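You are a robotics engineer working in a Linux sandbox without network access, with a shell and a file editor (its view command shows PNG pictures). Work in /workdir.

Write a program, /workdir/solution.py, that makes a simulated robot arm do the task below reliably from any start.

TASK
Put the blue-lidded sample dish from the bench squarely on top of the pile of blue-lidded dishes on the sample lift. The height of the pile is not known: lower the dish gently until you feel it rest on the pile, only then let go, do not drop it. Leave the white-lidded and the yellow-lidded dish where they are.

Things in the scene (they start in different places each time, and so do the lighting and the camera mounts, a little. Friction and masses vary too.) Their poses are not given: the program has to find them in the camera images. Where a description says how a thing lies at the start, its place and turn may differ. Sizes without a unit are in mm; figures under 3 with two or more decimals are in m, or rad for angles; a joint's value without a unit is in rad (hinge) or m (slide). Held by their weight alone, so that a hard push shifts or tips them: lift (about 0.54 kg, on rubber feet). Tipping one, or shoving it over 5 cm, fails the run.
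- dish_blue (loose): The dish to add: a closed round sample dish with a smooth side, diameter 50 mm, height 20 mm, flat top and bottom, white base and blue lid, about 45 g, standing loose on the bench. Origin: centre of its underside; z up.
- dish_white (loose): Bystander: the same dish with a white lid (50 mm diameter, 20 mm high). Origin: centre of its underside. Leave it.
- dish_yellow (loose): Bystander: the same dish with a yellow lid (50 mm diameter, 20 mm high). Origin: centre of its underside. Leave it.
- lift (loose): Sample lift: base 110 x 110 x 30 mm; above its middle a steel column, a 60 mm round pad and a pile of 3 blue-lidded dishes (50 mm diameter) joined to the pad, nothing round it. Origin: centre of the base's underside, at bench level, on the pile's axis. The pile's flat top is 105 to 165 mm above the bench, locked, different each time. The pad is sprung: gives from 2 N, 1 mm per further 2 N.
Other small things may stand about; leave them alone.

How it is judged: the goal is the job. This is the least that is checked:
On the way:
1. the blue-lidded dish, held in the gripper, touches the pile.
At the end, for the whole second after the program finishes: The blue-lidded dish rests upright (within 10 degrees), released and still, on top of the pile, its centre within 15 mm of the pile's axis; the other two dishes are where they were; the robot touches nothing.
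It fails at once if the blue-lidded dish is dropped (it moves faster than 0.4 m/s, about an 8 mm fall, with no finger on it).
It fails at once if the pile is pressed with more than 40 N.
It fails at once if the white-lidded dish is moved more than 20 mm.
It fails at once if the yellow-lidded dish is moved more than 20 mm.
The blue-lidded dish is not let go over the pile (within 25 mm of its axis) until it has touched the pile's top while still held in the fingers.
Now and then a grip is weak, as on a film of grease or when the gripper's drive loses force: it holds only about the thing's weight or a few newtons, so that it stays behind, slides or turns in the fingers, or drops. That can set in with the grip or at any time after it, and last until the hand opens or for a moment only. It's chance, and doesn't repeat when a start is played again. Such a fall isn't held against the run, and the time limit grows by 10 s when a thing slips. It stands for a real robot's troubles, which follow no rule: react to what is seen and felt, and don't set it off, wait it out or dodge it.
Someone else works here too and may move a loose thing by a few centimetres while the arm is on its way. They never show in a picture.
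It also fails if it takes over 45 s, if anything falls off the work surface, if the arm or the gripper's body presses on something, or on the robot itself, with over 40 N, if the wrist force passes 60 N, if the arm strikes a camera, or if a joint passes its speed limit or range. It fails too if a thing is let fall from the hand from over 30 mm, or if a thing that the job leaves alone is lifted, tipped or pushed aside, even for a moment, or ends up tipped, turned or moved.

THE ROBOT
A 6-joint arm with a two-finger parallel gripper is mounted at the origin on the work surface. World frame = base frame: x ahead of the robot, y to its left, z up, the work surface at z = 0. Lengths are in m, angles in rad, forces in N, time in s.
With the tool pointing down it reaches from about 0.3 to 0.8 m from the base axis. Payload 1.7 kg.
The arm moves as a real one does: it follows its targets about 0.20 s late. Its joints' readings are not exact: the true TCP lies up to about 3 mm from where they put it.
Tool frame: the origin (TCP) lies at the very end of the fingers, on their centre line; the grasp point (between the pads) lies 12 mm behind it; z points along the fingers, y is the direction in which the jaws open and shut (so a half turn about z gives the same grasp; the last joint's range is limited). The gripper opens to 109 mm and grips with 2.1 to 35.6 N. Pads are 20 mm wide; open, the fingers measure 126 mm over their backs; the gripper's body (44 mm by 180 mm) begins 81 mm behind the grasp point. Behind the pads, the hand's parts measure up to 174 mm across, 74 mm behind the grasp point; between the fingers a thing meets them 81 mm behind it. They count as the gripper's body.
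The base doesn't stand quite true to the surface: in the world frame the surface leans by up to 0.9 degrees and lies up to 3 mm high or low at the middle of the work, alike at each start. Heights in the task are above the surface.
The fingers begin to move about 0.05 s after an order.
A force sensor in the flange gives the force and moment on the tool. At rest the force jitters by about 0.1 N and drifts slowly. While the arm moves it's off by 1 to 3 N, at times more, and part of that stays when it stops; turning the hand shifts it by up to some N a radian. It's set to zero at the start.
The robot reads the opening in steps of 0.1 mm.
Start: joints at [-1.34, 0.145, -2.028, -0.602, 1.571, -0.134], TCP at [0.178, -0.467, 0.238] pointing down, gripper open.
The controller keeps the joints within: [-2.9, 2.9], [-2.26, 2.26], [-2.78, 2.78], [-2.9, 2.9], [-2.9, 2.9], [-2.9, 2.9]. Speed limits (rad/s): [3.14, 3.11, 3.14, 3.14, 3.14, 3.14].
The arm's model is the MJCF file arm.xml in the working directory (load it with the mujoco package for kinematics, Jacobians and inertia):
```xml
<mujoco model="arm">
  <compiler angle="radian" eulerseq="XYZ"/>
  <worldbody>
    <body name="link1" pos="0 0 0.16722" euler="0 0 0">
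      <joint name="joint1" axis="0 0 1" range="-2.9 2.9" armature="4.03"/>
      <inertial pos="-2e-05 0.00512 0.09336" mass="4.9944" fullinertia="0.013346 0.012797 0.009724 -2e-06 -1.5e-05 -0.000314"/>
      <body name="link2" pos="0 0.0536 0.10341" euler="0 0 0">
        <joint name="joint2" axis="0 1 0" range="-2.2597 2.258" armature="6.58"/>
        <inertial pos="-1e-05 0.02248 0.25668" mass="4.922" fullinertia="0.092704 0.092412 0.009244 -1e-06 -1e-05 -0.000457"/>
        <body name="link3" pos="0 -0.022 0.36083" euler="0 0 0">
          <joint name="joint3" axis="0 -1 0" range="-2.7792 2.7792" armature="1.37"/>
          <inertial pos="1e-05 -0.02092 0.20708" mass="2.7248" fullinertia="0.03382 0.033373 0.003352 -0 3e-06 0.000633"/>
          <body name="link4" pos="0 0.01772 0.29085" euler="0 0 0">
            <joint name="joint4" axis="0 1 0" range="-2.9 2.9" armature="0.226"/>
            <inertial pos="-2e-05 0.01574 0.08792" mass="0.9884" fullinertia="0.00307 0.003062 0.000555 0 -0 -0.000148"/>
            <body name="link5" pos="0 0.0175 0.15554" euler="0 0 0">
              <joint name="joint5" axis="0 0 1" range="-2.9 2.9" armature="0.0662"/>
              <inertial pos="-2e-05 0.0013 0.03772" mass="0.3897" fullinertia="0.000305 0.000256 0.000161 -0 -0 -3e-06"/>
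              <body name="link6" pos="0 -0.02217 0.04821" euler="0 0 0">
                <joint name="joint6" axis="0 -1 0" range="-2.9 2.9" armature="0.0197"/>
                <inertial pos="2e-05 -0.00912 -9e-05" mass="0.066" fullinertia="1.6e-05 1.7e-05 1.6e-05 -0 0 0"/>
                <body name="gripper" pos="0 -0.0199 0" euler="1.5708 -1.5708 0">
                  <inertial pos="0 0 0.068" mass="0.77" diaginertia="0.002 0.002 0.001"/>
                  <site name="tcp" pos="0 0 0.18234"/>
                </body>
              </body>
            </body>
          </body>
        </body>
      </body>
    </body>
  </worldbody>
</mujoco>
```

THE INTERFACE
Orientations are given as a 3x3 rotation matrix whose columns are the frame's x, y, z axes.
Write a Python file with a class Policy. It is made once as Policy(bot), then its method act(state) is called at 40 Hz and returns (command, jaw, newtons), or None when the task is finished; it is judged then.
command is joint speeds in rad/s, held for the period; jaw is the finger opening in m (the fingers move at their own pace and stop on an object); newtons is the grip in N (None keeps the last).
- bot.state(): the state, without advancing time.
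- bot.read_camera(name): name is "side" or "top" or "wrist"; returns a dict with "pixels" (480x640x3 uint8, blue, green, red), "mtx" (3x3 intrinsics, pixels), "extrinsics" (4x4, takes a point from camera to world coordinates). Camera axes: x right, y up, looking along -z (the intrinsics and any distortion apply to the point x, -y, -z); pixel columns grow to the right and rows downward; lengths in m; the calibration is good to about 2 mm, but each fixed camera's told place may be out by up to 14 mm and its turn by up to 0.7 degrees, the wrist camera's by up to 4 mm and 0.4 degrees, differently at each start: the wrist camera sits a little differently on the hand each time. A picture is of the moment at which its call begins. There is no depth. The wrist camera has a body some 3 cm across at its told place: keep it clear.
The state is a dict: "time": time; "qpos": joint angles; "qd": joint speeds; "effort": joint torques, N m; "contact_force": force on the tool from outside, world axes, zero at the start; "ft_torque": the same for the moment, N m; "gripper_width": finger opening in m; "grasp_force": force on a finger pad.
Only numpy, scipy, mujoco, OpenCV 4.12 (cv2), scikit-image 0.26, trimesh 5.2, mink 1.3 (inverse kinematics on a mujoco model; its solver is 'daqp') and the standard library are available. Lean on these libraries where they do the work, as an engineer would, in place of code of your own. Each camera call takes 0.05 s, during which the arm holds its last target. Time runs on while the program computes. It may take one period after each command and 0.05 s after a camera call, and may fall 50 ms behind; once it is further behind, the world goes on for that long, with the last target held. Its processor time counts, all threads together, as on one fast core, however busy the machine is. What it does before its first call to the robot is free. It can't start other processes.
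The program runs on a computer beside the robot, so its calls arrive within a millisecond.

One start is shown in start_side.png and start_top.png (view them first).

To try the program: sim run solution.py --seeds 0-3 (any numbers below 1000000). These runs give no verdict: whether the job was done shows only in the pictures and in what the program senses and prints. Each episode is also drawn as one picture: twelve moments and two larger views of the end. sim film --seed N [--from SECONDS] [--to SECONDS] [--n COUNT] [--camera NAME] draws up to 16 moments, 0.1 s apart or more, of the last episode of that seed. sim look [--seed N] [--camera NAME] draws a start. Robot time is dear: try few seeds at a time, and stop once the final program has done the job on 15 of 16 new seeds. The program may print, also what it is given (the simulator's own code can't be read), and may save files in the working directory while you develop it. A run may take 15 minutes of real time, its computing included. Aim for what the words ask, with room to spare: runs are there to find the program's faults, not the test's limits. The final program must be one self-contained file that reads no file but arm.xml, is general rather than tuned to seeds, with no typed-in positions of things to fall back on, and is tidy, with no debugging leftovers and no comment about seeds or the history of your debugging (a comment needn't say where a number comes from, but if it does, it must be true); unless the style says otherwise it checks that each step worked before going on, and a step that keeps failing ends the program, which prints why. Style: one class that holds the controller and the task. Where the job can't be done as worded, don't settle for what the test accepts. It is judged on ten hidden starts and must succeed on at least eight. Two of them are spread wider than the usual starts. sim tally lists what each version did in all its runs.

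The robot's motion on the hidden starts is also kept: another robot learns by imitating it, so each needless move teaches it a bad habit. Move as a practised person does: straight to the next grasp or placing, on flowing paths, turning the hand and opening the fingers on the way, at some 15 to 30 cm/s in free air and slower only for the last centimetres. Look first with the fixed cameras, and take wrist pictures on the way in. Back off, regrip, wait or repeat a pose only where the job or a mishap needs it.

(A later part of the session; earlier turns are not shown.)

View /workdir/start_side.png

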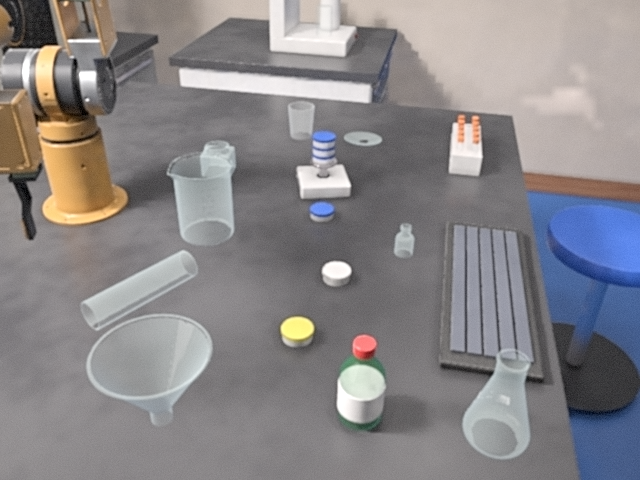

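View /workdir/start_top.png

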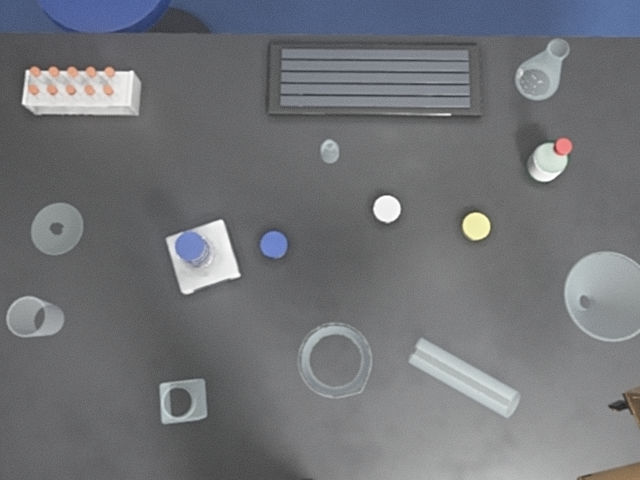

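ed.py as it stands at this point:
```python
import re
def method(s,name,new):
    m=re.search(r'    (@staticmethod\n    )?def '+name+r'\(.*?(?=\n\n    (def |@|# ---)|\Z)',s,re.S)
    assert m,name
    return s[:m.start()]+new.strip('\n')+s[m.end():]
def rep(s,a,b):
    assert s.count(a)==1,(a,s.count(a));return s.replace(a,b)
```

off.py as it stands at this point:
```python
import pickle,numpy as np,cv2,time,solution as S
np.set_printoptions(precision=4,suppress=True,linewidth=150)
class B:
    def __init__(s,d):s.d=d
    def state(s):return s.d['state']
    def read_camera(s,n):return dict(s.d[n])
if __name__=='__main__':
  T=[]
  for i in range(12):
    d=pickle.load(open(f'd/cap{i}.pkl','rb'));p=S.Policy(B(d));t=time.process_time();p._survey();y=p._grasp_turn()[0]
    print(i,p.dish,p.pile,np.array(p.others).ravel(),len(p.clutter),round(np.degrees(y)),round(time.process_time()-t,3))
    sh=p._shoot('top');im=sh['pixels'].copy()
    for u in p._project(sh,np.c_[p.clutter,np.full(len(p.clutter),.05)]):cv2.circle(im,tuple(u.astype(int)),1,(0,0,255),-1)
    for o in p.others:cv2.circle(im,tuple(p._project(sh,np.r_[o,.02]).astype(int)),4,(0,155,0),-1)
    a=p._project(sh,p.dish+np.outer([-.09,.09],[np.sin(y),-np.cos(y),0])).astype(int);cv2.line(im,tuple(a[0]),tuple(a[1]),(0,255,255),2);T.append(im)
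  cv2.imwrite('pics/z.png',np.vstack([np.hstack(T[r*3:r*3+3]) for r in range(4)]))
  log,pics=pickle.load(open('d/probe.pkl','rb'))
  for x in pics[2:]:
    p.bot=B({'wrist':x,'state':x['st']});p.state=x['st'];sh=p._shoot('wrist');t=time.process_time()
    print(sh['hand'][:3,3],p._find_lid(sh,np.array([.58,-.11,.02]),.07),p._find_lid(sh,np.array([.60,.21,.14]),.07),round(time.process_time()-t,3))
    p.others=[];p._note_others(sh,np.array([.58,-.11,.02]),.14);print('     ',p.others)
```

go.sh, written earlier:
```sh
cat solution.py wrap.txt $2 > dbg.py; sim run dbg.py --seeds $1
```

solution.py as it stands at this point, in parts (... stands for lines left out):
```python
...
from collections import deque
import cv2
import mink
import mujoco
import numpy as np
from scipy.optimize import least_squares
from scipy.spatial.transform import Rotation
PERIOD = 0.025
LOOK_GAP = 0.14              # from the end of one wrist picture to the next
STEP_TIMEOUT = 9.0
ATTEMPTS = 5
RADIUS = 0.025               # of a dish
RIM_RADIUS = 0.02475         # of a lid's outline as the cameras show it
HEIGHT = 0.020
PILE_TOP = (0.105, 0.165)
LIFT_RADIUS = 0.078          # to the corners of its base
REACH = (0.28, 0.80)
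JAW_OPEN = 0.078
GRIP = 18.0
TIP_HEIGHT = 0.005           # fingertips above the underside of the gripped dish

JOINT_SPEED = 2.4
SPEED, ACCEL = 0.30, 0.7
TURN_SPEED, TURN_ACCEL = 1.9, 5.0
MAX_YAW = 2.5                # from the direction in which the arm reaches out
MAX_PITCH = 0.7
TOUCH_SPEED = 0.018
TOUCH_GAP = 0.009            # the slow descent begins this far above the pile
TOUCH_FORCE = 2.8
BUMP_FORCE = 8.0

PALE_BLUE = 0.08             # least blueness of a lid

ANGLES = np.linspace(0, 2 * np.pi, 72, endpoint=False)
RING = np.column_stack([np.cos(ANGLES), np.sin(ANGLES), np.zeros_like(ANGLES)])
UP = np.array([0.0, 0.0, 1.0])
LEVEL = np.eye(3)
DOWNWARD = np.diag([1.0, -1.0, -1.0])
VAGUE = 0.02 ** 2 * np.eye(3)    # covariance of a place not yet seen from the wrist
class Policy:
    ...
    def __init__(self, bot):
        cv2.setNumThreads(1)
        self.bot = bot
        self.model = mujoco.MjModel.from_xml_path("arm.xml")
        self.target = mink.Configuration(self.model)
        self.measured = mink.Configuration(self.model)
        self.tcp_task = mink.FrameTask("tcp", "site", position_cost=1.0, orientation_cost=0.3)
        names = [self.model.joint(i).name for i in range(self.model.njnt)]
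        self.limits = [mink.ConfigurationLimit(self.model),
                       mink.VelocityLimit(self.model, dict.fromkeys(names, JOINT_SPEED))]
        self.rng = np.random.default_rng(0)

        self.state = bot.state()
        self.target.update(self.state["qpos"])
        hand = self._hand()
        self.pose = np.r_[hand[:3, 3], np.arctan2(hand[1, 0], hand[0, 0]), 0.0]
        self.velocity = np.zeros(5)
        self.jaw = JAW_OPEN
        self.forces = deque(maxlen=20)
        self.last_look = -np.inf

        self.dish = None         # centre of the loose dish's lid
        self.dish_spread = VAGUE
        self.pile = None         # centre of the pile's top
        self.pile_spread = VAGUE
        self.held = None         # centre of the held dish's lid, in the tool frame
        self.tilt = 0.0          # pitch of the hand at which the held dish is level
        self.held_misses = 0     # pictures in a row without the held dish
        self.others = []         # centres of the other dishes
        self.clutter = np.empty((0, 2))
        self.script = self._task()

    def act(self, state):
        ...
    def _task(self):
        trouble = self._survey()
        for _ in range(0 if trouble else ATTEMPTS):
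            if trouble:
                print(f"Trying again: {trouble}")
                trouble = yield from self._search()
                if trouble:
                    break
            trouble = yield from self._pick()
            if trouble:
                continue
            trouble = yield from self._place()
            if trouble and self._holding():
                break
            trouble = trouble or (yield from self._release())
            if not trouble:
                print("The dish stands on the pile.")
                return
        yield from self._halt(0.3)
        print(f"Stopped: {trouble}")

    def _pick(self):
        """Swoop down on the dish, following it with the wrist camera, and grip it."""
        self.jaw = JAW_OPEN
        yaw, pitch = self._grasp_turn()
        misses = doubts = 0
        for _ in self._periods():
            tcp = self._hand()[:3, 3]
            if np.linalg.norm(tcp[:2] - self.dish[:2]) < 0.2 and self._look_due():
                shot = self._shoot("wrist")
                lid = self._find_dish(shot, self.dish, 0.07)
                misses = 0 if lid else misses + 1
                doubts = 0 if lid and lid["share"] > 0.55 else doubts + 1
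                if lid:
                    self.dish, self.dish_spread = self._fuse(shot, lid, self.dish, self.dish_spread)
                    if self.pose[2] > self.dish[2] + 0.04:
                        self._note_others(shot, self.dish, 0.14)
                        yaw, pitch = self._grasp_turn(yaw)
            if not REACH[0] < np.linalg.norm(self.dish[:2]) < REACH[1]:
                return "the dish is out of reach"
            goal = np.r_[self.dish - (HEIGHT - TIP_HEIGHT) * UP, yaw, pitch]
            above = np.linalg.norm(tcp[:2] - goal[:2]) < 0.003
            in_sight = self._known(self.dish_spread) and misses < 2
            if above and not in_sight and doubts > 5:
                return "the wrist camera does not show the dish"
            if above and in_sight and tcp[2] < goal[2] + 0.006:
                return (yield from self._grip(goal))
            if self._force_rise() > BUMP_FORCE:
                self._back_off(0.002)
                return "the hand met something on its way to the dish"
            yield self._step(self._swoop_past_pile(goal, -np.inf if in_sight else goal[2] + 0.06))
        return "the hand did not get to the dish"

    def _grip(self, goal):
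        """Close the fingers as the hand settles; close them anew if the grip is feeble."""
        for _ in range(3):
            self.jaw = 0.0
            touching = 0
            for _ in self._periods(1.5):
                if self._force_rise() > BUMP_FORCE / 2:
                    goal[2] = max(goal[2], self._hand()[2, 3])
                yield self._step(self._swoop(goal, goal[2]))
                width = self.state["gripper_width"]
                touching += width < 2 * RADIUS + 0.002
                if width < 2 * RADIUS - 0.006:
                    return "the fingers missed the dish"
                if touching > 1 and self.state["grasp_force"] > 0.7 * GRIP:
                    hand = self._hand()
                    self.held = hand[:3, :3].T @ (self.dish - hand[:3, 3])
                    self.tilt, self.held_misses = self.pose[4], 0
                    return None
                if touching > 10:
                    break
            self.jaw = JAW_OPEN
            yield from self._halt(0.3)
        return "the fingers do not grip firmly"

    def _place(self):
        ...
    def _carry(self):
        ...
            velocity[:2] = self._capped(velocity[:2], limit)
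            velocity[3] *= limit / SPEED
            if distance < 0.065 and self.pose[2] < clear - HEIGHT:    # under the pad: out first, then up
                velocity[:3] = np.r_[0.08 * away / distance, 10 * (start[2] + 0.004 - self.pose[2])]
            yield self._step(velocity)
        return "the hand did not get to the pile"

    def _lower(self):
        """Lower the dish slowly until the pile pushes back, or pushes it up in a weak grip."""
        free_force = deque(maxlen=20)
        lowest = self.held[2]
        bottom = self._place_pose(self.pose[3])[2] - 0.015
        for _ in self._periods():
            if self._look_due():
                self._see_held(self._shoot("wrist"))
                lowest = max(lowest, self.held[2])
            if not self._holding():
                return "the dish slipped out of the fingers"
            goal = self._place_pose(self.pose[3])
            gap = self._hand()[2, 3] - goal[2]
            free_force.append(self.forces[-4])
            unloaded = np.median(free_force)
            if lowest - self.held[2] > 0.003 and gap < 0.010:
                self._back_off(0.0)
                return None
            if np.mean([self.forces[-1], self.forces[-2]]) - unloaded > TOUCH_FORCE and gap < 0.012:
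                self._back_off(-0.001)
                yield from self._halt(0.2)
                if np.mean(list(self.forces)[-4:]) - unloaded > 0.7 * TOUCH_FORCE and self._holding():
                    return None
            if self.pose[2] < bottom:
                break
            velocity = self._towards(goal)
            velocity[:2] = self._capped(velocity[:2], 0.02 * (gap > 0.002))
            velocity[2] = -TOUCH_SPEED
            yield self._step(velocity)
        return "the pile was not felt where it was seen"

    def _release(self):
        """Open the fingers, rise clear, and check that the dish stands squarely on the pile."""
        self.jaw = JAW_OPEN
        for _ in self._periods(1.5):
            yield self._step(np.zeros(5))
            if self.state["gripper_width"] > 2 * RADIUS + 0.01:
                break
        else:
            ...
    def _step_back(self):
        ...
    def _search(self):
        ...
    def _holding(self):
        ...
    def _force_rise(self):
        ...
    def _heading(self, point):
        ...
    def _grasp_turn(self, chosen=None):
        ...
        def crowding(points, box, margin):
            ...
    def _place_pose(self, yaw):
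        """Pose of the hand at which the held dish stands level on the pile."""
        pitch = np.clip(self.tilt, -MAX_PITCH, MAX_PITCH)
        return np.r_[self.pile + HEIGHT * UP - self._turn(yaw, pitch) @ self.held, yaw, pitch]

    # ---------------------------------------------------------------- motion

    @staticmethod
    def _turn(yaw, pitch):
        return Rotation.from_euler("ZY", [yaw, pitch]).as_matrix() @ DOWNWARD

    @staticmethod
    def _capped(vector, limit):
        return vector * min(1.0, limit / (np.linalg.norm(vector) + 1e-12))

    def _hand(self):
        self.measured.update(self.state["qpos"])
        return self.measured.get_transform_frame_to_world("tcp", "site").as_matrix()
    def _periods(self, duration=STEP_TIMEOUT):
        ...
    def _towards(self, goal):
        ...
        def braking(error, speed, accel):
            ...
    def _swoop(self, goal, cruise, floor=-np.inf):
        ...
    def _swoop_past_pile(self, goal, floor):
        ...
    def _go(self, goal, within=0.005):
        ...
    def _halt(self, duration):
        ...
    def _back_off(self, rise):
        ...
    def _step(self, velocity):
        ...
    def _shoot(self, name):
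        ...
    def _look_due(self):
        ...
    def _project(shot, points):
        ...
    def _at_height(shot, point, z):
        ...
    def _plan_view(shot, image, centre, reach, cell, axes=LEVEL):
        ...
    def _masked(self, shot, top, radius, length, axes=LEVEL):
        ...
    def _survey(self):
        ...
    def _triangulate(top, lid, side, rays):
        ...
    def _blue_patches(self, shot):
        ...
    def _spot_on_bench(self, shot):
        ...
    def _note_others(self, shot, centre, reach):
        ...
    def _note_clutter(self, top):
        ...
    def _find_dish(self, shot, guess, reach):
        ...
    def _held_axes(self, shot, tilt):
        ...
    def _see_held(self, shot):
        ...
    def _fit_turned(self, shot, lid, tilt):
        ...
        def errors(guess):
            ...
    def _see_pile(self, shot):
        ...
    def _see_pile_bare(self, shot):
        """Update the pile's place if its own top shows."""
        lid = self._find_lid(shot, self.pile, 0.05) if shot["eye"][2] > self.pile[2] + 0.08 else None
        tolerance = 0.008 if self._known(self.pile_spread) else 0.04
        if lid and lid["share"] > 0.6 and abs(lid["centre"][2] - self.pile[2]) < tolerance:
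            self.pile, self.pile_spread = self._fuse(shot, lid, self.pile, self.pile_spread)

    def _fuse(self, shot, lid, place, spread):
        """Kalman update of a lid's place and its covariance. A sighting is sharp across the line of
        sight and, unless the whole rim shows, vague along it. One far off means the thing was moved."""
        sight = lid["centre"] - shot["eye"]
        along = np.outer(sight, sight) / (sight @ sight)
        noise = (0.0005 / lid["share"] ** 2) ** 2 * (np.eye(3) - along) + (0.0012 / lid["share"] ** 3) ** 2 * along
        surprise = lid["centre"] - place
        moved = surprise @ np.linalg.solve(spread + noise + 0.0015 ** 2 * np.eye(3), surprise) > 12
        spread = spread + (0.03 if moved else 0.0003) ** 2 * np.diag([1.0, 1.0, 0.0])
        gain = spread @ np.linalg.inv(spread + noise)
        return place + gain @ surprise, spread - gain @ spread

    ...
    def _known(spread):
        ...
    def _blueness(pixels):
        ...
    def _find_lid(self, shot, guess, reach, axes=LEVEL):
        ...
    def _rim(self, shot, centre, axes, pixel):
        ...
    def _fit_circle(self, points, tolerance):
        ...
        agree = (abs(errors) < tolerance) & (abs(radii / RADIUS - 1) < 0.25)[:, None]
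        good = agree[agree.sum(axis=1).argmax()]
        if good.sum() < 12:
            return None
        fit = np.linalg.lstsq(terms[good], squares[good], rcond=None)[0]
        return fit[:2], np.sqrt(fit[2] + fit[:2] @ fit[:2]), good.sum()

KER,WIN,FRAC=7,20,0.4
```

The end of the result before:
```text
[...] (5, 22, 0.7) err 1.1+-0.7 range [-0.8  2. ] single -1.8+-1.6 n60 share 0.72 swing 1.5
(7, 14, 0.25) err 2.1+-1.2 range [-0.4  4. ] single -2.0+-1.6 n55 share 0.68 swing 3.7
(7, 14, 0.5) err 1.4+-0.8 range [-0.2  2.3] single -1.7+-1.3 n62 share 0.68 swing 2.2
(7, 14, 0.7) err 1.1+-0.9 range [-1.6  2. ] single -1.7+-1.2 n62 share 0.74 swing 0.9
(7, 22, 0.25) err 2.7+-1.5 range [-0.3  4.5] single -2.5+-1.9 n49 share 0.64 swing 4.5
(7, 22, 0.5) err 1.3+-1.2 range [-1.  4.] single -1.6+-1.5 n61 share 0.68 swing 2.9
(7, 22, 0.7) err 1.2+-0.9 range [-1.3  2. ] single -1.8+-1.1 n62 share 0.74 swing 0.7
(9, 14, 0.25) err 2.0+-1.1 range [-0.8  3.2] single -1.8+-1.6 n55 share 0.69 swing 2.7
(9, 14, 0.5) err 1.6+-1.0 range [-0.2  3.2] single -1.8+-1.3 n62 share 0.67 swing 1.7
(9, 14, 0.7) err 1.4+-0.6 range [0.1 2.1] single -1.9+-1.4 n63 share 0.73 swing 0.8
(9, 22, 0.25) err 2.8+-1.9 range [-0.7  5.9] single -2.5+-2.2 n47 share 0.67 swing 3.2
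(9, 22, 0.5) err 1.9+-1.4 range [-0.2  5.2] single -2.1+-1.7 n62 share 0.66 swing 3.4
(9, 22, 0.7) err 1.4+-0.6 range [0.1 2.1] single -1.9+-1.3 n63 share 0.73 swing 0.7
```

```bash
cd /workdir; cat > e7.py <<'E'
from ed import *
s=open('solution.py').read()
s=rep(s,"\nKER,WIN,FRAC=7,20,0.4\n","").replace("KER","9").replace("WIN","22").replace("FRAC","0.7")
s=rep(s,"TOUCH_GAP = 0.009 ","TOUCH_GAP = 0.008 ")
s=method(s,'_lower','''
    def _lower(self):
        """Lower the dish slowly until the pile pushes back, or pushes it up in a weak grip."""
        lowest = self.held[2]
        bottom = self._place_pose(self.pose[3])[2] - 0.015
        for _ in self._periods():
            if self._look_due():
                self._see_held(self._shoot("wrist"))
                lowest = max(lowest, self.held[2])
            if not self._holding():
                return "the dish slipped out of the fingers"
            if self.pose[2] < bottom:
                break
            goal = self._place_pose(self.pose[3])
            gap = self._hand()[2, 3] - goal[2]
            unloaded = np.median(self.forces)
            # While the arm is still braking, well above the pile, the sensor's error is larger.
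            touch = np.interp(gap, [0.006, 0.012], [TOUCH_FORCE, 2 * TOUCH_FORCE])
            resting = lowest - self.held[2] > 0.0025 and gap < 0.012
            if resting:
                self._back_off(0.0)
            elif self._force(2) - unloaded > touch:
                self._back_off(-0.001)
                yield from self._halt(0.2)
                resting = self._force(4) - unloaded > 0.7 * touch and self._holding()
            if resting:
                self.pile = self.pile + gap * UP
                return None
            velocity = self._towards(goal)
            velocity[:2] = self._capped(velocity[:2], 0.02 * (gap > 0.002))
            velocity[2] = -TOUCH_SPEED
            yield self._step(velocity)
        return "the pile was not felt where it was seen"
''')
s=method(s,'_force_rise','''
    def _force(self, periods):
        """The upward force on the tool, averaged over the last periods."""
        return np.mean(list(self.forces)[-periods:])

    def _force_rise(self):
        """How much harder the tool is pushed up than over the last second."""
        return self._force(2) - np.median(self.forces)
''')
s=rep(s,"deque(maxlen=20)","deque(maxlen=30)")
open('solution.py','w').write(s)
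E
python e7.py; python off.py | sed 's/np.float64//g;s/array//g' > off.txt; head -12 off.txt | cut -c1-60; grep centre off.txt | head -8
python - <<'E'
import pickle,glob,numpy as np
for fn in glob.glob('d/r*.pkl'):
    L,_=pickle.load(open(fn,'rb'));f=np.array([l['st']['contact_force'][2] for l in L])
    r=[(f[max(0,i-1):i+1].mean()-np.median(f[max(0,i-29):i+1]),L[i]['ph'].split('/')[-1],L[i]['pose'][2]<L[i-1]['pose'][2]) for i in range(len(f))]
    lo=[x for x,p,d in r if p=='_lower']
    print(fn,[float(round(max([x for x,p,d in r if p==k and (d or k!='_carry')]+[0]),1)) for k in('_pick','_grip','_carry')],round(max(lo[:-7]+[0]),1))
E
cat > i2.txt <<'E'

_Q=Policy
class Policy(_Q):
    first=True
    def _lower(s):
        if not s.first: return (yield from super()._lower())
        s.first=False;d=np.array([np.cos(s.pose[3]),np.sin(s.pose[3]),0]);P=s.pose.copy()
        yield from s._go(np.r_[P[:3]-.068*d,P[3],-.2],.002)
        yield from s._go(np.r_[s.pose[:2],.048,P[3],-.2],.002)
        yield from s._go(np.r_[P[:2]-.046*d[:2],.046,P[3],-.2],.002)
        s.jaw=.07;yield from s._halt(.4)
        yield from s._go(np.r_[P[:2]-.085*d[:2],s.pose[2]+.03,P[3],-.2],.004)
        yield from s._go(np.r_[s.pose[:2],s.pile[2]+.05,P[3],0],.004)
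        s.held_misses=3
        return "INJECT base"
E
sh go.sh 19 | cut -c1-190; sh go.sh 5 i2.txt | cut -c1-190
```

```text
0 [ 0.5026 -0.3143  0.02  ] [0.5304 0.2831 0.105 ] [ 0.5586 
1 [0.478  0.0676 0.02  ] [0.4793 0.2275 0.127 ] [ 0.584  -0.
2 [ 0.58   -0.1133  0.02  ] [0.5998 0.2148 0.1406] [ 0.552  
3 [ 0.579  -0.1892  0.02  ] [0.5115 0.2254 0.1434] [ 0.565  
4 [ 0.5076 -0.0516  0.02  ] [0.6216 0.1216 0.14  ] [ 0.4776 
5 [ 0.4778 -0.1617  0.02  ] [0.5354 0.1769 0.1172] [ 0.5938 
6 [ 0.5319 -0.2811  0.02  ] [0.5892 0.234  0.1567] [ 0.5759 
7 [0.4858 0.0773 0.02  ] [0.5493 0.2542 0.1461] [ 0.5338 -0.
8 [ 0.4245 -0.2756  0.02  ] [0.4928 0.2393 0.1328] [ 0.5545 
9 [ 0.6664 -0.1681  0.02  ] [0.6085 0.2759 0.1554] [ 0.5004 
10 [ 0.5597 -0.0876  0.02  ] [0.5604 0.1139 0.1524] [ 0.5417
11 [ 0.6296 -0.1357  0.02  ] [0.5895 0.1556 0.1309] [ 0.5436
[ 0.5818 -0.1154  0.221 ] {'centre': ([ 0.5672, -0.1091,  0.0187]), 'share': (1.0), 'rim': ([[ 0.5924, -0.1095,  0.02  ],
[ 0.5818 -0.1153  0.2208] {'centre': ([ 0.5672, -0.1091,  0.0188]), 'share': (1.0), 'rim': ([[ 0.5925, -0.1095,  0.02  ],
[ 0.5833 -0.1158  0.215 ] {'centre': ([ 0.5672, -0.1091,  0.0189]), 'share': (1.0), 'rim': ([[ 0.5923, -0.1095,  0.02  ],
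[ 0.5832 -0.1157  0.1844] {'centre': ([ 0.5671, -0.1094,  0.0192]), 'share': (1.0), 'rim': ([[ 0.5921, -0.1095,  0.02  ],
[ 0.5833 -0.1158  0.1358] {'centre': ([ 0.5672, -0.1097,  0.0198]), 'share': (1.0), 'rim': ([[ 0.5918, -0.111 ,  0.02  ],
[ 0.5826 -0.1155  0.087 ] {'centre': ([ 0.5672, -0.11  ,  0.0203]), 'share': (1.0), 'rim': ([[ 0.5918, -0.111 ,  0.02  ],
[ 0.582  -0.1153  0.0578] {'centre': ([ 0.5672, -0.1102,  0.0207]), 'share': (1.0), 'rim': ([[ 0.5918, -0.111 ,  0.02  ],
[ 0.5821 -0.1154  0.0509] {'centre': ([ 0.5672, -0.1102,  0.0208]), 'share': (1.0), 'rim': ([[ 0.5917, -0.111 ,  0.02  ],
d/r1427.pkl [2.1, 0.7, 1.1] 0
d/r65618.pkl [2.7, 0.0, 0.7] 3.4
d/r19389.pkl [1.4, 1.2, 1.0] 0.4
d/r87029.pkl [2.4, 0.9, 1.3] 0.6
d/r27736.pkl [1.8, 1.0, 0.5] 0.3
d/r77136.pkl [2.1, 1.1, 2.4] 4.4
d/r55998.pkl [3.0, 0.8, 1.0] 0.5
d/r7768.pkl [1.9, 1.0, 1.1] 0.6
d/r19809.pkl [2.0, 1.9, 0.8] 0.3
d/r43450.pkl [1.9, 0.4, 1.3] 0
d/r75860.pkl [2.3, 1.3, 1.3] 0.3
d/r30289.pkl [1.9, 0.5, 2.0] 0
d/r60063.pkl [2.7, 0.0, 1.1] 2.8
d/r52094.pkl [2.2, 0.7, 1.1] 0.8
d/r33912.pkl [2.0, 0.0, 2.0] 3.1
d/r44636.pkl [2.3, 0.0, 1.6] 1.7
d/r35623.pkl [1.9, 1.2, 1.2] 2.2
d/r1028.pkl [2.9, 0.5, 2.1] 0.5
d/r37406.pkl [3.9, 0.5, 0.9] 0.3
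seed 19: ran (10.55 s)
  peaks (forces smoothed over 0.04 s; joint_speed as a share of its limit): {'wrist_N': 4.13, 'joint_speed': 0.43}
  printed:
    tag 77136
    0.00 _pick tcp [ 178.3 -466.6  237.7] yaw -69 dish [ 581.9 -250.1   20. ] pile [641.2 243.9 126.8] held None tilt 0.0 w 108.7 g 0.0 fz 0.0
    3.17 _grip tcp [ 567.  -264.9   11.2] yaw 68 dish [ 565.8 -266.4   20.6] pile [641.2 243.9 126.8] held None tilt 0.0 w 78.0 g 0.0 fz 0.1
    3.48 _carry tcp [ 567.3 -265.8    7.5] yaw 68 dish [ 565.8 -266.4   20.6] pile [641.2 243.9 126.8] held [ -2.9  -1.9 -13.2] tilt 0.0 w 49.5 g 18.0 fz 2.8
    7.00 _lower tcp [633.1 232.1 149.7] yaw 68 dish [ 565.8 -266.4   20.6] pile [629.2 231.1 127.4] held [ -2.5  -2.1 -14.5] tilt 0.0 w 49.5 g 18.0 fz -1.1
    8.03 _halt tcp [633.  232.9 133.1] yaw 68 dish [ 565.8 -266.4   20.6] pile [629.2 231.1 127.4] held [ -2.3  -2.1 -15.3] tilt 0.0 w 49.5 g 18.0 fz 2.9
    8.22 _release tcp [633.1 232.9 132.4] yaw 68 dish [ 565.8 -266.4   20.6] pile [629.2 231.1 128.4] held [ -2.3  -2.1 -15.3] tilt 0.0 w 49.5 g 18.0 fz 3.8
    8.40 _go tcp [633.  232.9 132.2] yaw 68 dish [ 565.8 -266.4   20.6] pile [629.2 231.1 128.4] held [ -2.3  -2.1 -15.3] tilt 0.0 w 62.8 g 0.0 fz -0.6
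    The dish stands on the pile.
    9.10  tcp [632.3 232.7 183.8] yaw 68 dish [ 565.8 -266.4   20.6] pile [629.2 231.1 128.4] held [ -2.3  -2.1 -15.3] tilt 0.0 w 78.0 g 0.0 fz -0.9
    END off [ 0.9  1.3 21.3] weak at [] cpu 0.036
seed 19 drawn, picture: /workdir/pics/film_34_19.png
1 run
seed 5: ran (19.47 s, 0.07 s of it while the program computed)
  peaks (forces smoothed over 0.04 s; joint_speed as a share of its limit): {'wrist_N': 4.16, 'joint_speed': 0.43}
  printed:
    tag 1028
    0.00 _pick tcp [ 178.3 -466.6  237.7] yaw -69 dish [507.6 -51.6  20. ] pile [620.8 121.4 139.7] held None tilt 0.0 w 108.7 g 0.0 fz 0.0
    3.40 _grip tcp [510.4 -49.4   9.2] yaw 43 dish [510.1 -49.5  18.6] pile [620.8 121.4 139.7] held None tilt 0.0 w 78.0 g 0.0 fz -0.1
    3.70 _carry tcp [511.2 -49.6   5.2] yaw 43 dish [510.1 -49.5  18.6] pile [620.8 121.4 139.7] held [ -0.4   0.5 -14.5] tilt 0.0 w 49.5 g 18.0 fz 3.0
    6.08 _go tcp [625.9 126.7 154.5] yaw 43 dish [510.1 -49.5  18.6] pile [624.7 126.2 131.2] held [ -0.5   0.5 -14.4] tilt 0.0 w 49.5 g 18.0 fz 0.0
    8.78 _halt tcp [590.7  94.2  47.2] yaw 43 dish [510.1 -49.5  18.6] pile [624.7 126.2 131.2] held [ -0.5   0.5 -14.4] tilt 0.0 w 49.5 g 18.0 fz -0.7
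    9.18 _go tcp [591.7  95.4  47. ] yaw 43 dish [510.1 -49.5  18.6] pile [624.7 126.2 131.2] held [ -0.5   0.5 -14.4] tilt 0.0 w 69.9 g 0.0 fz -0.3
    Trying again: INJECT base
    10.90 _halt tcp [562.1  68.  177.9] yaw 43 dish [510.1 -49.5  18.6] pile [624.7 126.2 131.2] held None tilt 0.0 w 70.0 g 0.0 fz 0.0
    11.30 _pick tcp [563.   69.2 181.4] yaw 43 dish [590.5  94.3  44.8] pile [624.8 126.3 131. ] held None tilt 0.0 w 78.0 g 0.0 fz -0.3
    13.07 _grip tcp [590.8  94.9  35.3] yaw 43 dish [590.9  93.8  45. ] pile [624.8 126.3 131. ] held None tilt 0.0 w 78.0 g 0.0 fz -0.0
    13.38 _carry tcp [590.5  94.3  30.9] yaw 43 dish [590.9  93.8  45. ] pile [624.8 126.3 131. ] held [  4.5   0.6 -17.7] tilt -9.6 w 49.7 g 18.3 fz 2.8
    15.88 _lower tcp [625.1 125.7 150.3] yaw 43 dish [590.9  93.8  45. ] pile [625.3 126.3 131.5] held [  3.9   0.7 -16.8] tilt -9.6 w 49.7 g 18.0 fz -0.7
    16.85 _halt tcp [625.2 126.1 135. ] yaw 43 dish [590.9  93.8  45. ] pile [625.3 126.3 131.5] held [  4.    0.6 -17. ] tilt -9.6 w 49.7 g 18.0 fz 3.0
    17.05 _release tcp [625.3 126.2 134.2] yaw 43 dish [590.9  93.8  45. ] pile [625.3 126.3 132.4] held [  4.    0.6 -17. ] tilt -9.6 w 49.7 g 18.0 fz 4.4
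    17.23 _go tcp [625.  126.1 133.9] yaw 43 dish [590.9  93.8  45. ] pile [625.3 126.3 132.4] held [  4.    0.6 -17. ] tilt -9.6 w 63.0 g 0.0 fz 0.6
    The dish stands on the pile.
    17.95  tcp [624.1 126.  186.2] yaw 43 dish [590.9  93.8  45. ] pile [625.3 126.3 132.4] held [  4.    0.6 -17. ] tilt -9.6 w 78.0 g 0.0 fz -0.7
    END off [ 0.8 -0.2 18.9] weak at [8.85, 8.95, 9.05, 9.15, 9.25, 9.35, 9.45, 9.55, 9.65, 9.75, 9.85, 9.95, 10.05, 10.15, 10.25, 10.35, 10.45, 10.55, 10.65, 10.75, 10.85] cpu 0.048
seed 5 drawn, picture: /workdir/pics/film_35_5.png
1 run
```

```bash
cd /workdir; cat > e8.py <<'E'
from ed import *
s=open('solution.py').read()
s=rep(s,"def _fuse(self, shot, lid, place, spread):","def _fuse(self, shot, lid, place, spread, drift=0.0003):")
s=rep(s,"        spread = spread + (0.03 if moved else 0.0003) ** 2 * np.diag([1.0, 1.0, 0.0])\n","        spread = spread + drift ** 2 * np.eye(3) + moved * 0.03 ** 2 * np.diag([1.0, 1.0, 0.0])\n")
s=rep(s,"self._fuse(shot, lid, self.dish, self.dish_spread)","self._fuse(shot, lid, self.dish, self.dish_spread, drift=0.001)")
s=rep(s,'''        """Kalman update of a lid's place and its covariance. A sighting is sharp across the line of
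        sight and, unless the whole rim shows, vague along it. One far off means the thing was moved."""
        sight''','''        """Kalman update of a lid's place and its covariance. A sighting is sharp across the line of
        sight and, unless the whole rim shows, vague along it. One far off means the thing was moved.
        A larger drift forgets older sightings sooner."""
        sight''')
s=rep(s,"    def _fuse(self, ","    @staticmethod\n    def _fuse(")
s=rep(s,'''        trouble = self._survey()
        for _ in range(0 if trouble else ATTEMPTS):
            if trouble:
''','''        trouble = self._survey() or (yield from self._attempts())
        if trouble:
            yield from self._halt(0.3)
        print(f"Stopped: {trouble}" if trouble else "The dish stands on the pile.")

    def _attempts(self):
        trouble = None
        for _ in range(ATTEMPTS):
            if trouble:
''')
s=rep(s,'''            if not trouble:
                print("The dish stands on the pile.")
                return
        yield from self._halt(0.3)
        print(f"Stopped: {trouble}")
''','''            if not trouble:
                break
        return trouble
''')
s=rep(s,"# Each" if False else "        self.dish_spread = VAGUE\n","        self.dish_spread = VAGUE\n")
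open('solution.py','w').write(s)
E
python e8.py; sed -n 78,300p solution.py; awk 'length>120' solution.py; sim run solution.py --seeds 100-107
```

```text
        self.last_look = -np.inf

        self.dish = None         # centre of the loose dish's lid
        self.dish_spread = VAGUE
        self.pile = None         # centre of the pile's top
        self.pile_spread = VAGUE
        self.held = None         # centre of the held dish's lid, in the tool frame
        self.tilt = 0.0          # pitch of the hand at which the held dish is level
        self.held_misses = 0     # pictures in a row without the held dish
        self.others = []         # centres of the other dishes
        self.clutter = np.empty((0, 2))
        self.script = self._task()

    def act(self, state):
        self.state = state
        self.forces.append(state["contact_force"][2])
        return next(self.script, None)

    # ------------------------------------------------------------------ task

    def _task(self):
        trouble = self._survey() or (yield from self._attempts())
        if trouble:
            yield from self._halt(0.3)
        print(f"Stopped: {trouble}" if trouble else "The dish stands on the pile.")

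    def _attempts(self):
        trouble = None
        for _ in range(ATTEMPTS):
            if trouble:
                print(f"Trying again: {trouble}")
                trouble = yield from self._search()
                if trouble:
                    break
            trouble = yield from self._pick()
            if trouble:
                continue
            trouble = yield from self._place()
            if trouble and self._holding():
                break
            trouble = trouble or (yield from self._release())
            if not trouble:
                break
        return trouble

    def _pick(self):
        """Swoop down on the dish, following it with the wrist camera, and grip it."""
        self.jaw = JAW_OPEN
        yaw, pitch = self._grasp_turn()
        misses = doubts = 0
        for _ in self._periods():
            tcp = self._hand()[:3, 3]
            if np.linalg.norm(tcp[:2] - self.dish[:2]) < 0.2 and self._look_due():
                shot = self._shoot("wrist")
                lid = self._find_dish(shot, self.dish, 0.07)
                misses = 0 if lid else misses + 1
                doubts = 0 if lid and lid["share"] > 0.55 else doubts + 1
                if lid:
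                    self.dish, self.dish_spread = self._fuse(shot, lid, self.dish, self.dish_spread, drift=0.001)
                    if self.pose[2] > self.dish[2] + 0.04:
                        self._note_others(shot, self.dish, 0.14)
                        yaw, pitch = self._grasp_turn(yaw)
            if not REACH[0] < np.linalg.norm(self.dish[:2]) < REACH[1]:
                return "the dish is out of reach"
            goal = np.r_[self.dish - (HEIGHT - TIP_HEIGHT) * UP, yaw, pitch]
            above = np.linalg.norm(tcp[:2] - goal[:2]) < 0.003
            in_sight = self._known(self.dish_spread) and misses < 2
            if above and not in_sight and doubts > 5:
                return "the wrist camera does not show the dish"
            if above and in_sight and tcp[2] < goal[2] + 0.006:
                return (yield from self._grip(goal))
            if self._force_rise() > BUMP_FORCE:
                self._back_off(0.002)
                return "the hand met something on its way to the dish"
            yield self._step(self._swoop_past_pile(goal, -np.inf if in_sight else goal[2] + 0.06))
        return "the hand did not get to the dish"

    def _grip(self, goal):
        """Close the fingers as the hand settles; close them anew if the grip is feeble."""
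        for _ in range(3):
            self.jaw = 0.0
            touching = 0
            for _ in self._periods(1.5):
                if self._force_rise() > BUMP_FORCE / 2:
                    goal[2] = max(goal[2], self._hand()[2, 3])
                yield self._step(self._swoop(goal, goal[2]))
                width = self.state["gripper_width"]
                touching += width < 2 * RADIUS + 0.002
                if width < 2 * RADIUS - 0.006:
                    return "the fingers missed the dish"
                if touching > 1 and self.state["grasp_force"] > 0.7 * GRIP:
                    hand = self._hand()
                    self.held = hand[:3, :3].T @ (self.dish - hand[:3, 3])
                    self.tilt, self.held_misses = self.pose[4], 0
                    return None
                if touching > 10:
                    break
            self.jaw = JAW_OPEN
            yield from self._halt(0.3)
        return "the fingers do not grip firmly"

    def _place(self):
        """Bring the held dish to rest on the pile, looking again if the pile is not where it was."""
        trouble = None
        for _ in range(3):
            if trouble:
                print(f"Looking again: {trouble}")
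                yield from self._step_back()
            trouble = (yield from self._carry()) or (yield from self._lower())
            if not trouble or not self._holding():
                break
        return trouble

    def _carry(self):
        """Take the dish in one arc to just above the pile, with the wrist camera leading."""
        start = self.pose.copy()
        yaw = start[3]
        if np.linalg.norm(start[:2] - self.pile[:2]) > 0.03:
            heading = self._heading(start)
            yaw = np.clip(yaw, heading - 0.7, heading + 0.7)
        misses = 0
        for _ in self._periods():
            if self._look_due():
                shot = self._shoot("wrist")
                self._see_held(shot)
                seen = self._see_pile(shot)
                if seen is not None:
                    misses = 0 if seen else misses + 1
            if not self._holding():
                return "the dish slipped out of the fingers"
            if abs(self.tilt) > MAX_PITCH + 0.1 or self.held_misses > 8:
                return "the dish's lid is no longer seen facing up in the fingers"
            goal = self._place_pose(yaw)
            clear = goal[2] + (0.0 if self._known(self.pile_spread) else 0.02)
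            goal[2] = clear + TOUCH_GAP
            away = self.pose[:2] - goal[:2]
            distance = np.linalg.norm(away)
            if distance < 0.003 and (misses > 1 or not self._known(self.pile_spread)):
                return "the wrist camera does not show the pile"
            if distance < 0.003 and abs(self.pose[2] - goal[2]) < 0.002:
                return None
            if self.velocity[2] < 0 and self._force_rise() > BUMP_FORCE:
                self._back_off(0.003)
                return "the dish met something sooner than expected"

            velocity = self._swoop(goal, clear + 0.045)
            limit = SPEED * np.clip((self.pose[2] - start[2] - 0.012) / 0.07, 0, 1)
            if self.pose[2] > clear + 0.003:
                limit = SPEED
            else:
                limit = min(limit, max(distance - 0.075, 0) / ((clear - self.pose[2]) / 0.2 + 0.05))
            velocity[:2] = self._capped(velocity[:2], limit)
            velocity[3] *= limit / SPEED
            if distance < 0.065 and self.pose[2] < clear - HEIGHT:    # under the pad: out first, then up
                velocity[:3] = np.r_[0.08 * away / distance, 10 * (start[2] + 0.004 - self.pose[2])]
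            yield self._step(velocity)
        return "the hand did not get to the pile"

    def _lower(self):
        """Lower the dish slowly until the pile pushes back, or pushes it up in a weak grip."""
        lowest = self.held[2]
        bottom = self._place_pose(self.pose[3])[2] - 0.015
        for _ in self._periods():
            if self._look_due():
                self._see_held(self._shoot("wrist"))
                lowest = max(lowest, self.held[2])
            if not self._holding():
                return "the dish slipped out of the fingers"
            if self.pose[2] < bottom:
                break
            goal = self._place_pose(self.pose[3])
            gap = self._hand()[2, 3] - goal[2]
            unloaded = np.median(self.forces)
            # While the arm is still braking, well above the pile, the sensor's error is larger.
            touch = np.interp(gap, [0.006, 0.012], [TOUCH_FORCE, 2 * TOUCH_FORCE])
            resting = lowest - self.held[2] > 0.0025 and gap < 0.012
            if resting:
                self._back_off(0.0)
            elif self._force(2) - unloaded > touch:
                self._back_off(-0.001)
                yield from self._halt(0.2)
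                resting = self._force(4) - unloaded > 0.7 * touch and self._holding()
            if resting:
                self.pile = self.pile + gap * UP
                return None
            velocity = self._towards(goal)
            velocity[:2] = self._capped(velocity[:2], 0.02 * (gap > 0.002))
            velocity[2] = -TOUCH_SPEED
            yield self._step(velocity)
        return "the pile was not felt where it was seen"

    def _release(self):
        """Open the fingers, rise clear, and check that the dish stands squarely on the pile."""
        self.jaw = JAW_OPEN
        for _ in self._periods(1.5):
            yield self._step(np.zeros(5))
            if self.state["gripper_width"] > 2 * RADIUS + 0.01:
                break
        else:
            return "the fingers did not open"
        yield from self._go(self.pose + np.r_[0.055 * UP, 0, 0])
        top = self.pile + HEIGHT * UP
        for _ in range(3):
            lid = self._find_lid(self._shoot("wrist"), top, 0.03)
            if lid and lid["share"] > 0.5 and np.linalg.norm(lid["centre"] - top) < 0.009:
                return None
        return "the dish does not stand squarely on the pile"

    def _step_back(self):
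        """Bring the pile out from behind the held dish and into the wrist camera's view."""
        yield from self._go(np.r_[self.pose[:2], max(self.pose[2], self.pile[2] + 0.055), self.pose[3:]], 0.03)
        back = 0.07 * np.array([np.cos(self.pose[3]), np.sin(self.pose[3])])
        yield from self._go(np.r_[self.pile[:2] - back, self.pile[2] + 0.07, self.pose[3:]], 0.01)
        self._see_pile(self._shoot("wrist"))

    def _search(self):
        """Find the dish again: from where the hand is, then from higher up."""
        self.jaw, self.held = JAW_OPEN, None
        yield from self._halt(0.4)
        for height in (self.dish[2] + 0.04, self.pile[2] + 0.06, self.pile[2] + 0.18):
            if self.pose[2] < height:
                yield from self._go(np.r_[self.pose[:2], height, self.pose[3:]], 0.01)
            shot = self._shoot("wrist")
seed 100: ran (9.9 s)
  peaks (forces smoothed over 0.04 s; joint_speed as a share of its limit): {'wrist_N': 4.75, 'joint_speed': 0.4}
  printed:
    The dish stands on the pile.
seed 101: ran (9.62 s)
  peaks (forces smoothed over 0.04 s; joint_speed as a share of its limit): {'wrist_N': 5.99, 'joint_speed': 0.41}
  printed:
    The dish stands on the pile.
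seed 102: ran (10.02 s)
  peaks (forces smoothed over 0.04 s; joint_speed as a share of its limit): {'wrist_N': 4.63, 'joint_speed': 0.4}; upsets: ['dish_blue was moved 26 mm at 1.7 s']
  printed:
    The dish stands on the pile.
seed 103: ran (10.0 s)
  peaks (forces smoothed over 0.04 s; joint_speed as a share of its limit): {'wrist_N': 4.22, 'joint_speed': 0.42}; upsets: ['dish_blue was moved 18 mm at 1.3 s']
  printed:
    The dish stands on the pile.
seed 104: ran (9.8 s)
  peaks (forces smoothed over 0.04 s; joint_speed as a share of its limit): {'wrist_N': 5.11, 'joint_speed': 0.42}
  printed:
    The dish stands on the pile.
seed 105: ran (9.85 s)
  peaks (forces smoothed over 0.04 s; joint_speed as a share of its limit): {'wrist_N': 4.82, 'joint_speed': 0.41}; upsets: ['dish_blue was moved 29 mm at 1.9 s']
  printed:
    The dish stands on the pile.
seed 106: ran (9.77 s)
  peaks (forces smoothed over 0.04 s; joint_speed as a share of its limit): {'wrist_N': 4.38, 'joint_speed': 0.4}
  printed:
    The dish stands on the pile.
seed 107: ran (10.12 s)
  peaks (forces smoothed over 0.04 s; joint_speed as a share of its limit): {'wrist_N': 4.89, 'joint_speed': 0.42}
  printed:
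    The dish stands on the pile.
seed 100 drawn, picture: /workdir/pics/film_43_100.png
seed 101 drawn, picture: /workdir/pics/film_43_101.png
seed 102 drawn, picture: /workdir/pics/film_43_102.png
seed 103 drawn, picture: /workdir/pics/film_43_103.png
seed 104 drawn, picture: /workdir/pics/film_43_104.png
seed 105 drawn, picture: /workdir/pics/film_43_105.png
seed 106 drawn, picture: /workdir/pics/film_43_106.png
seed 107 drawn, picture: /workdir/pics/film_43_107.png
8 run
```

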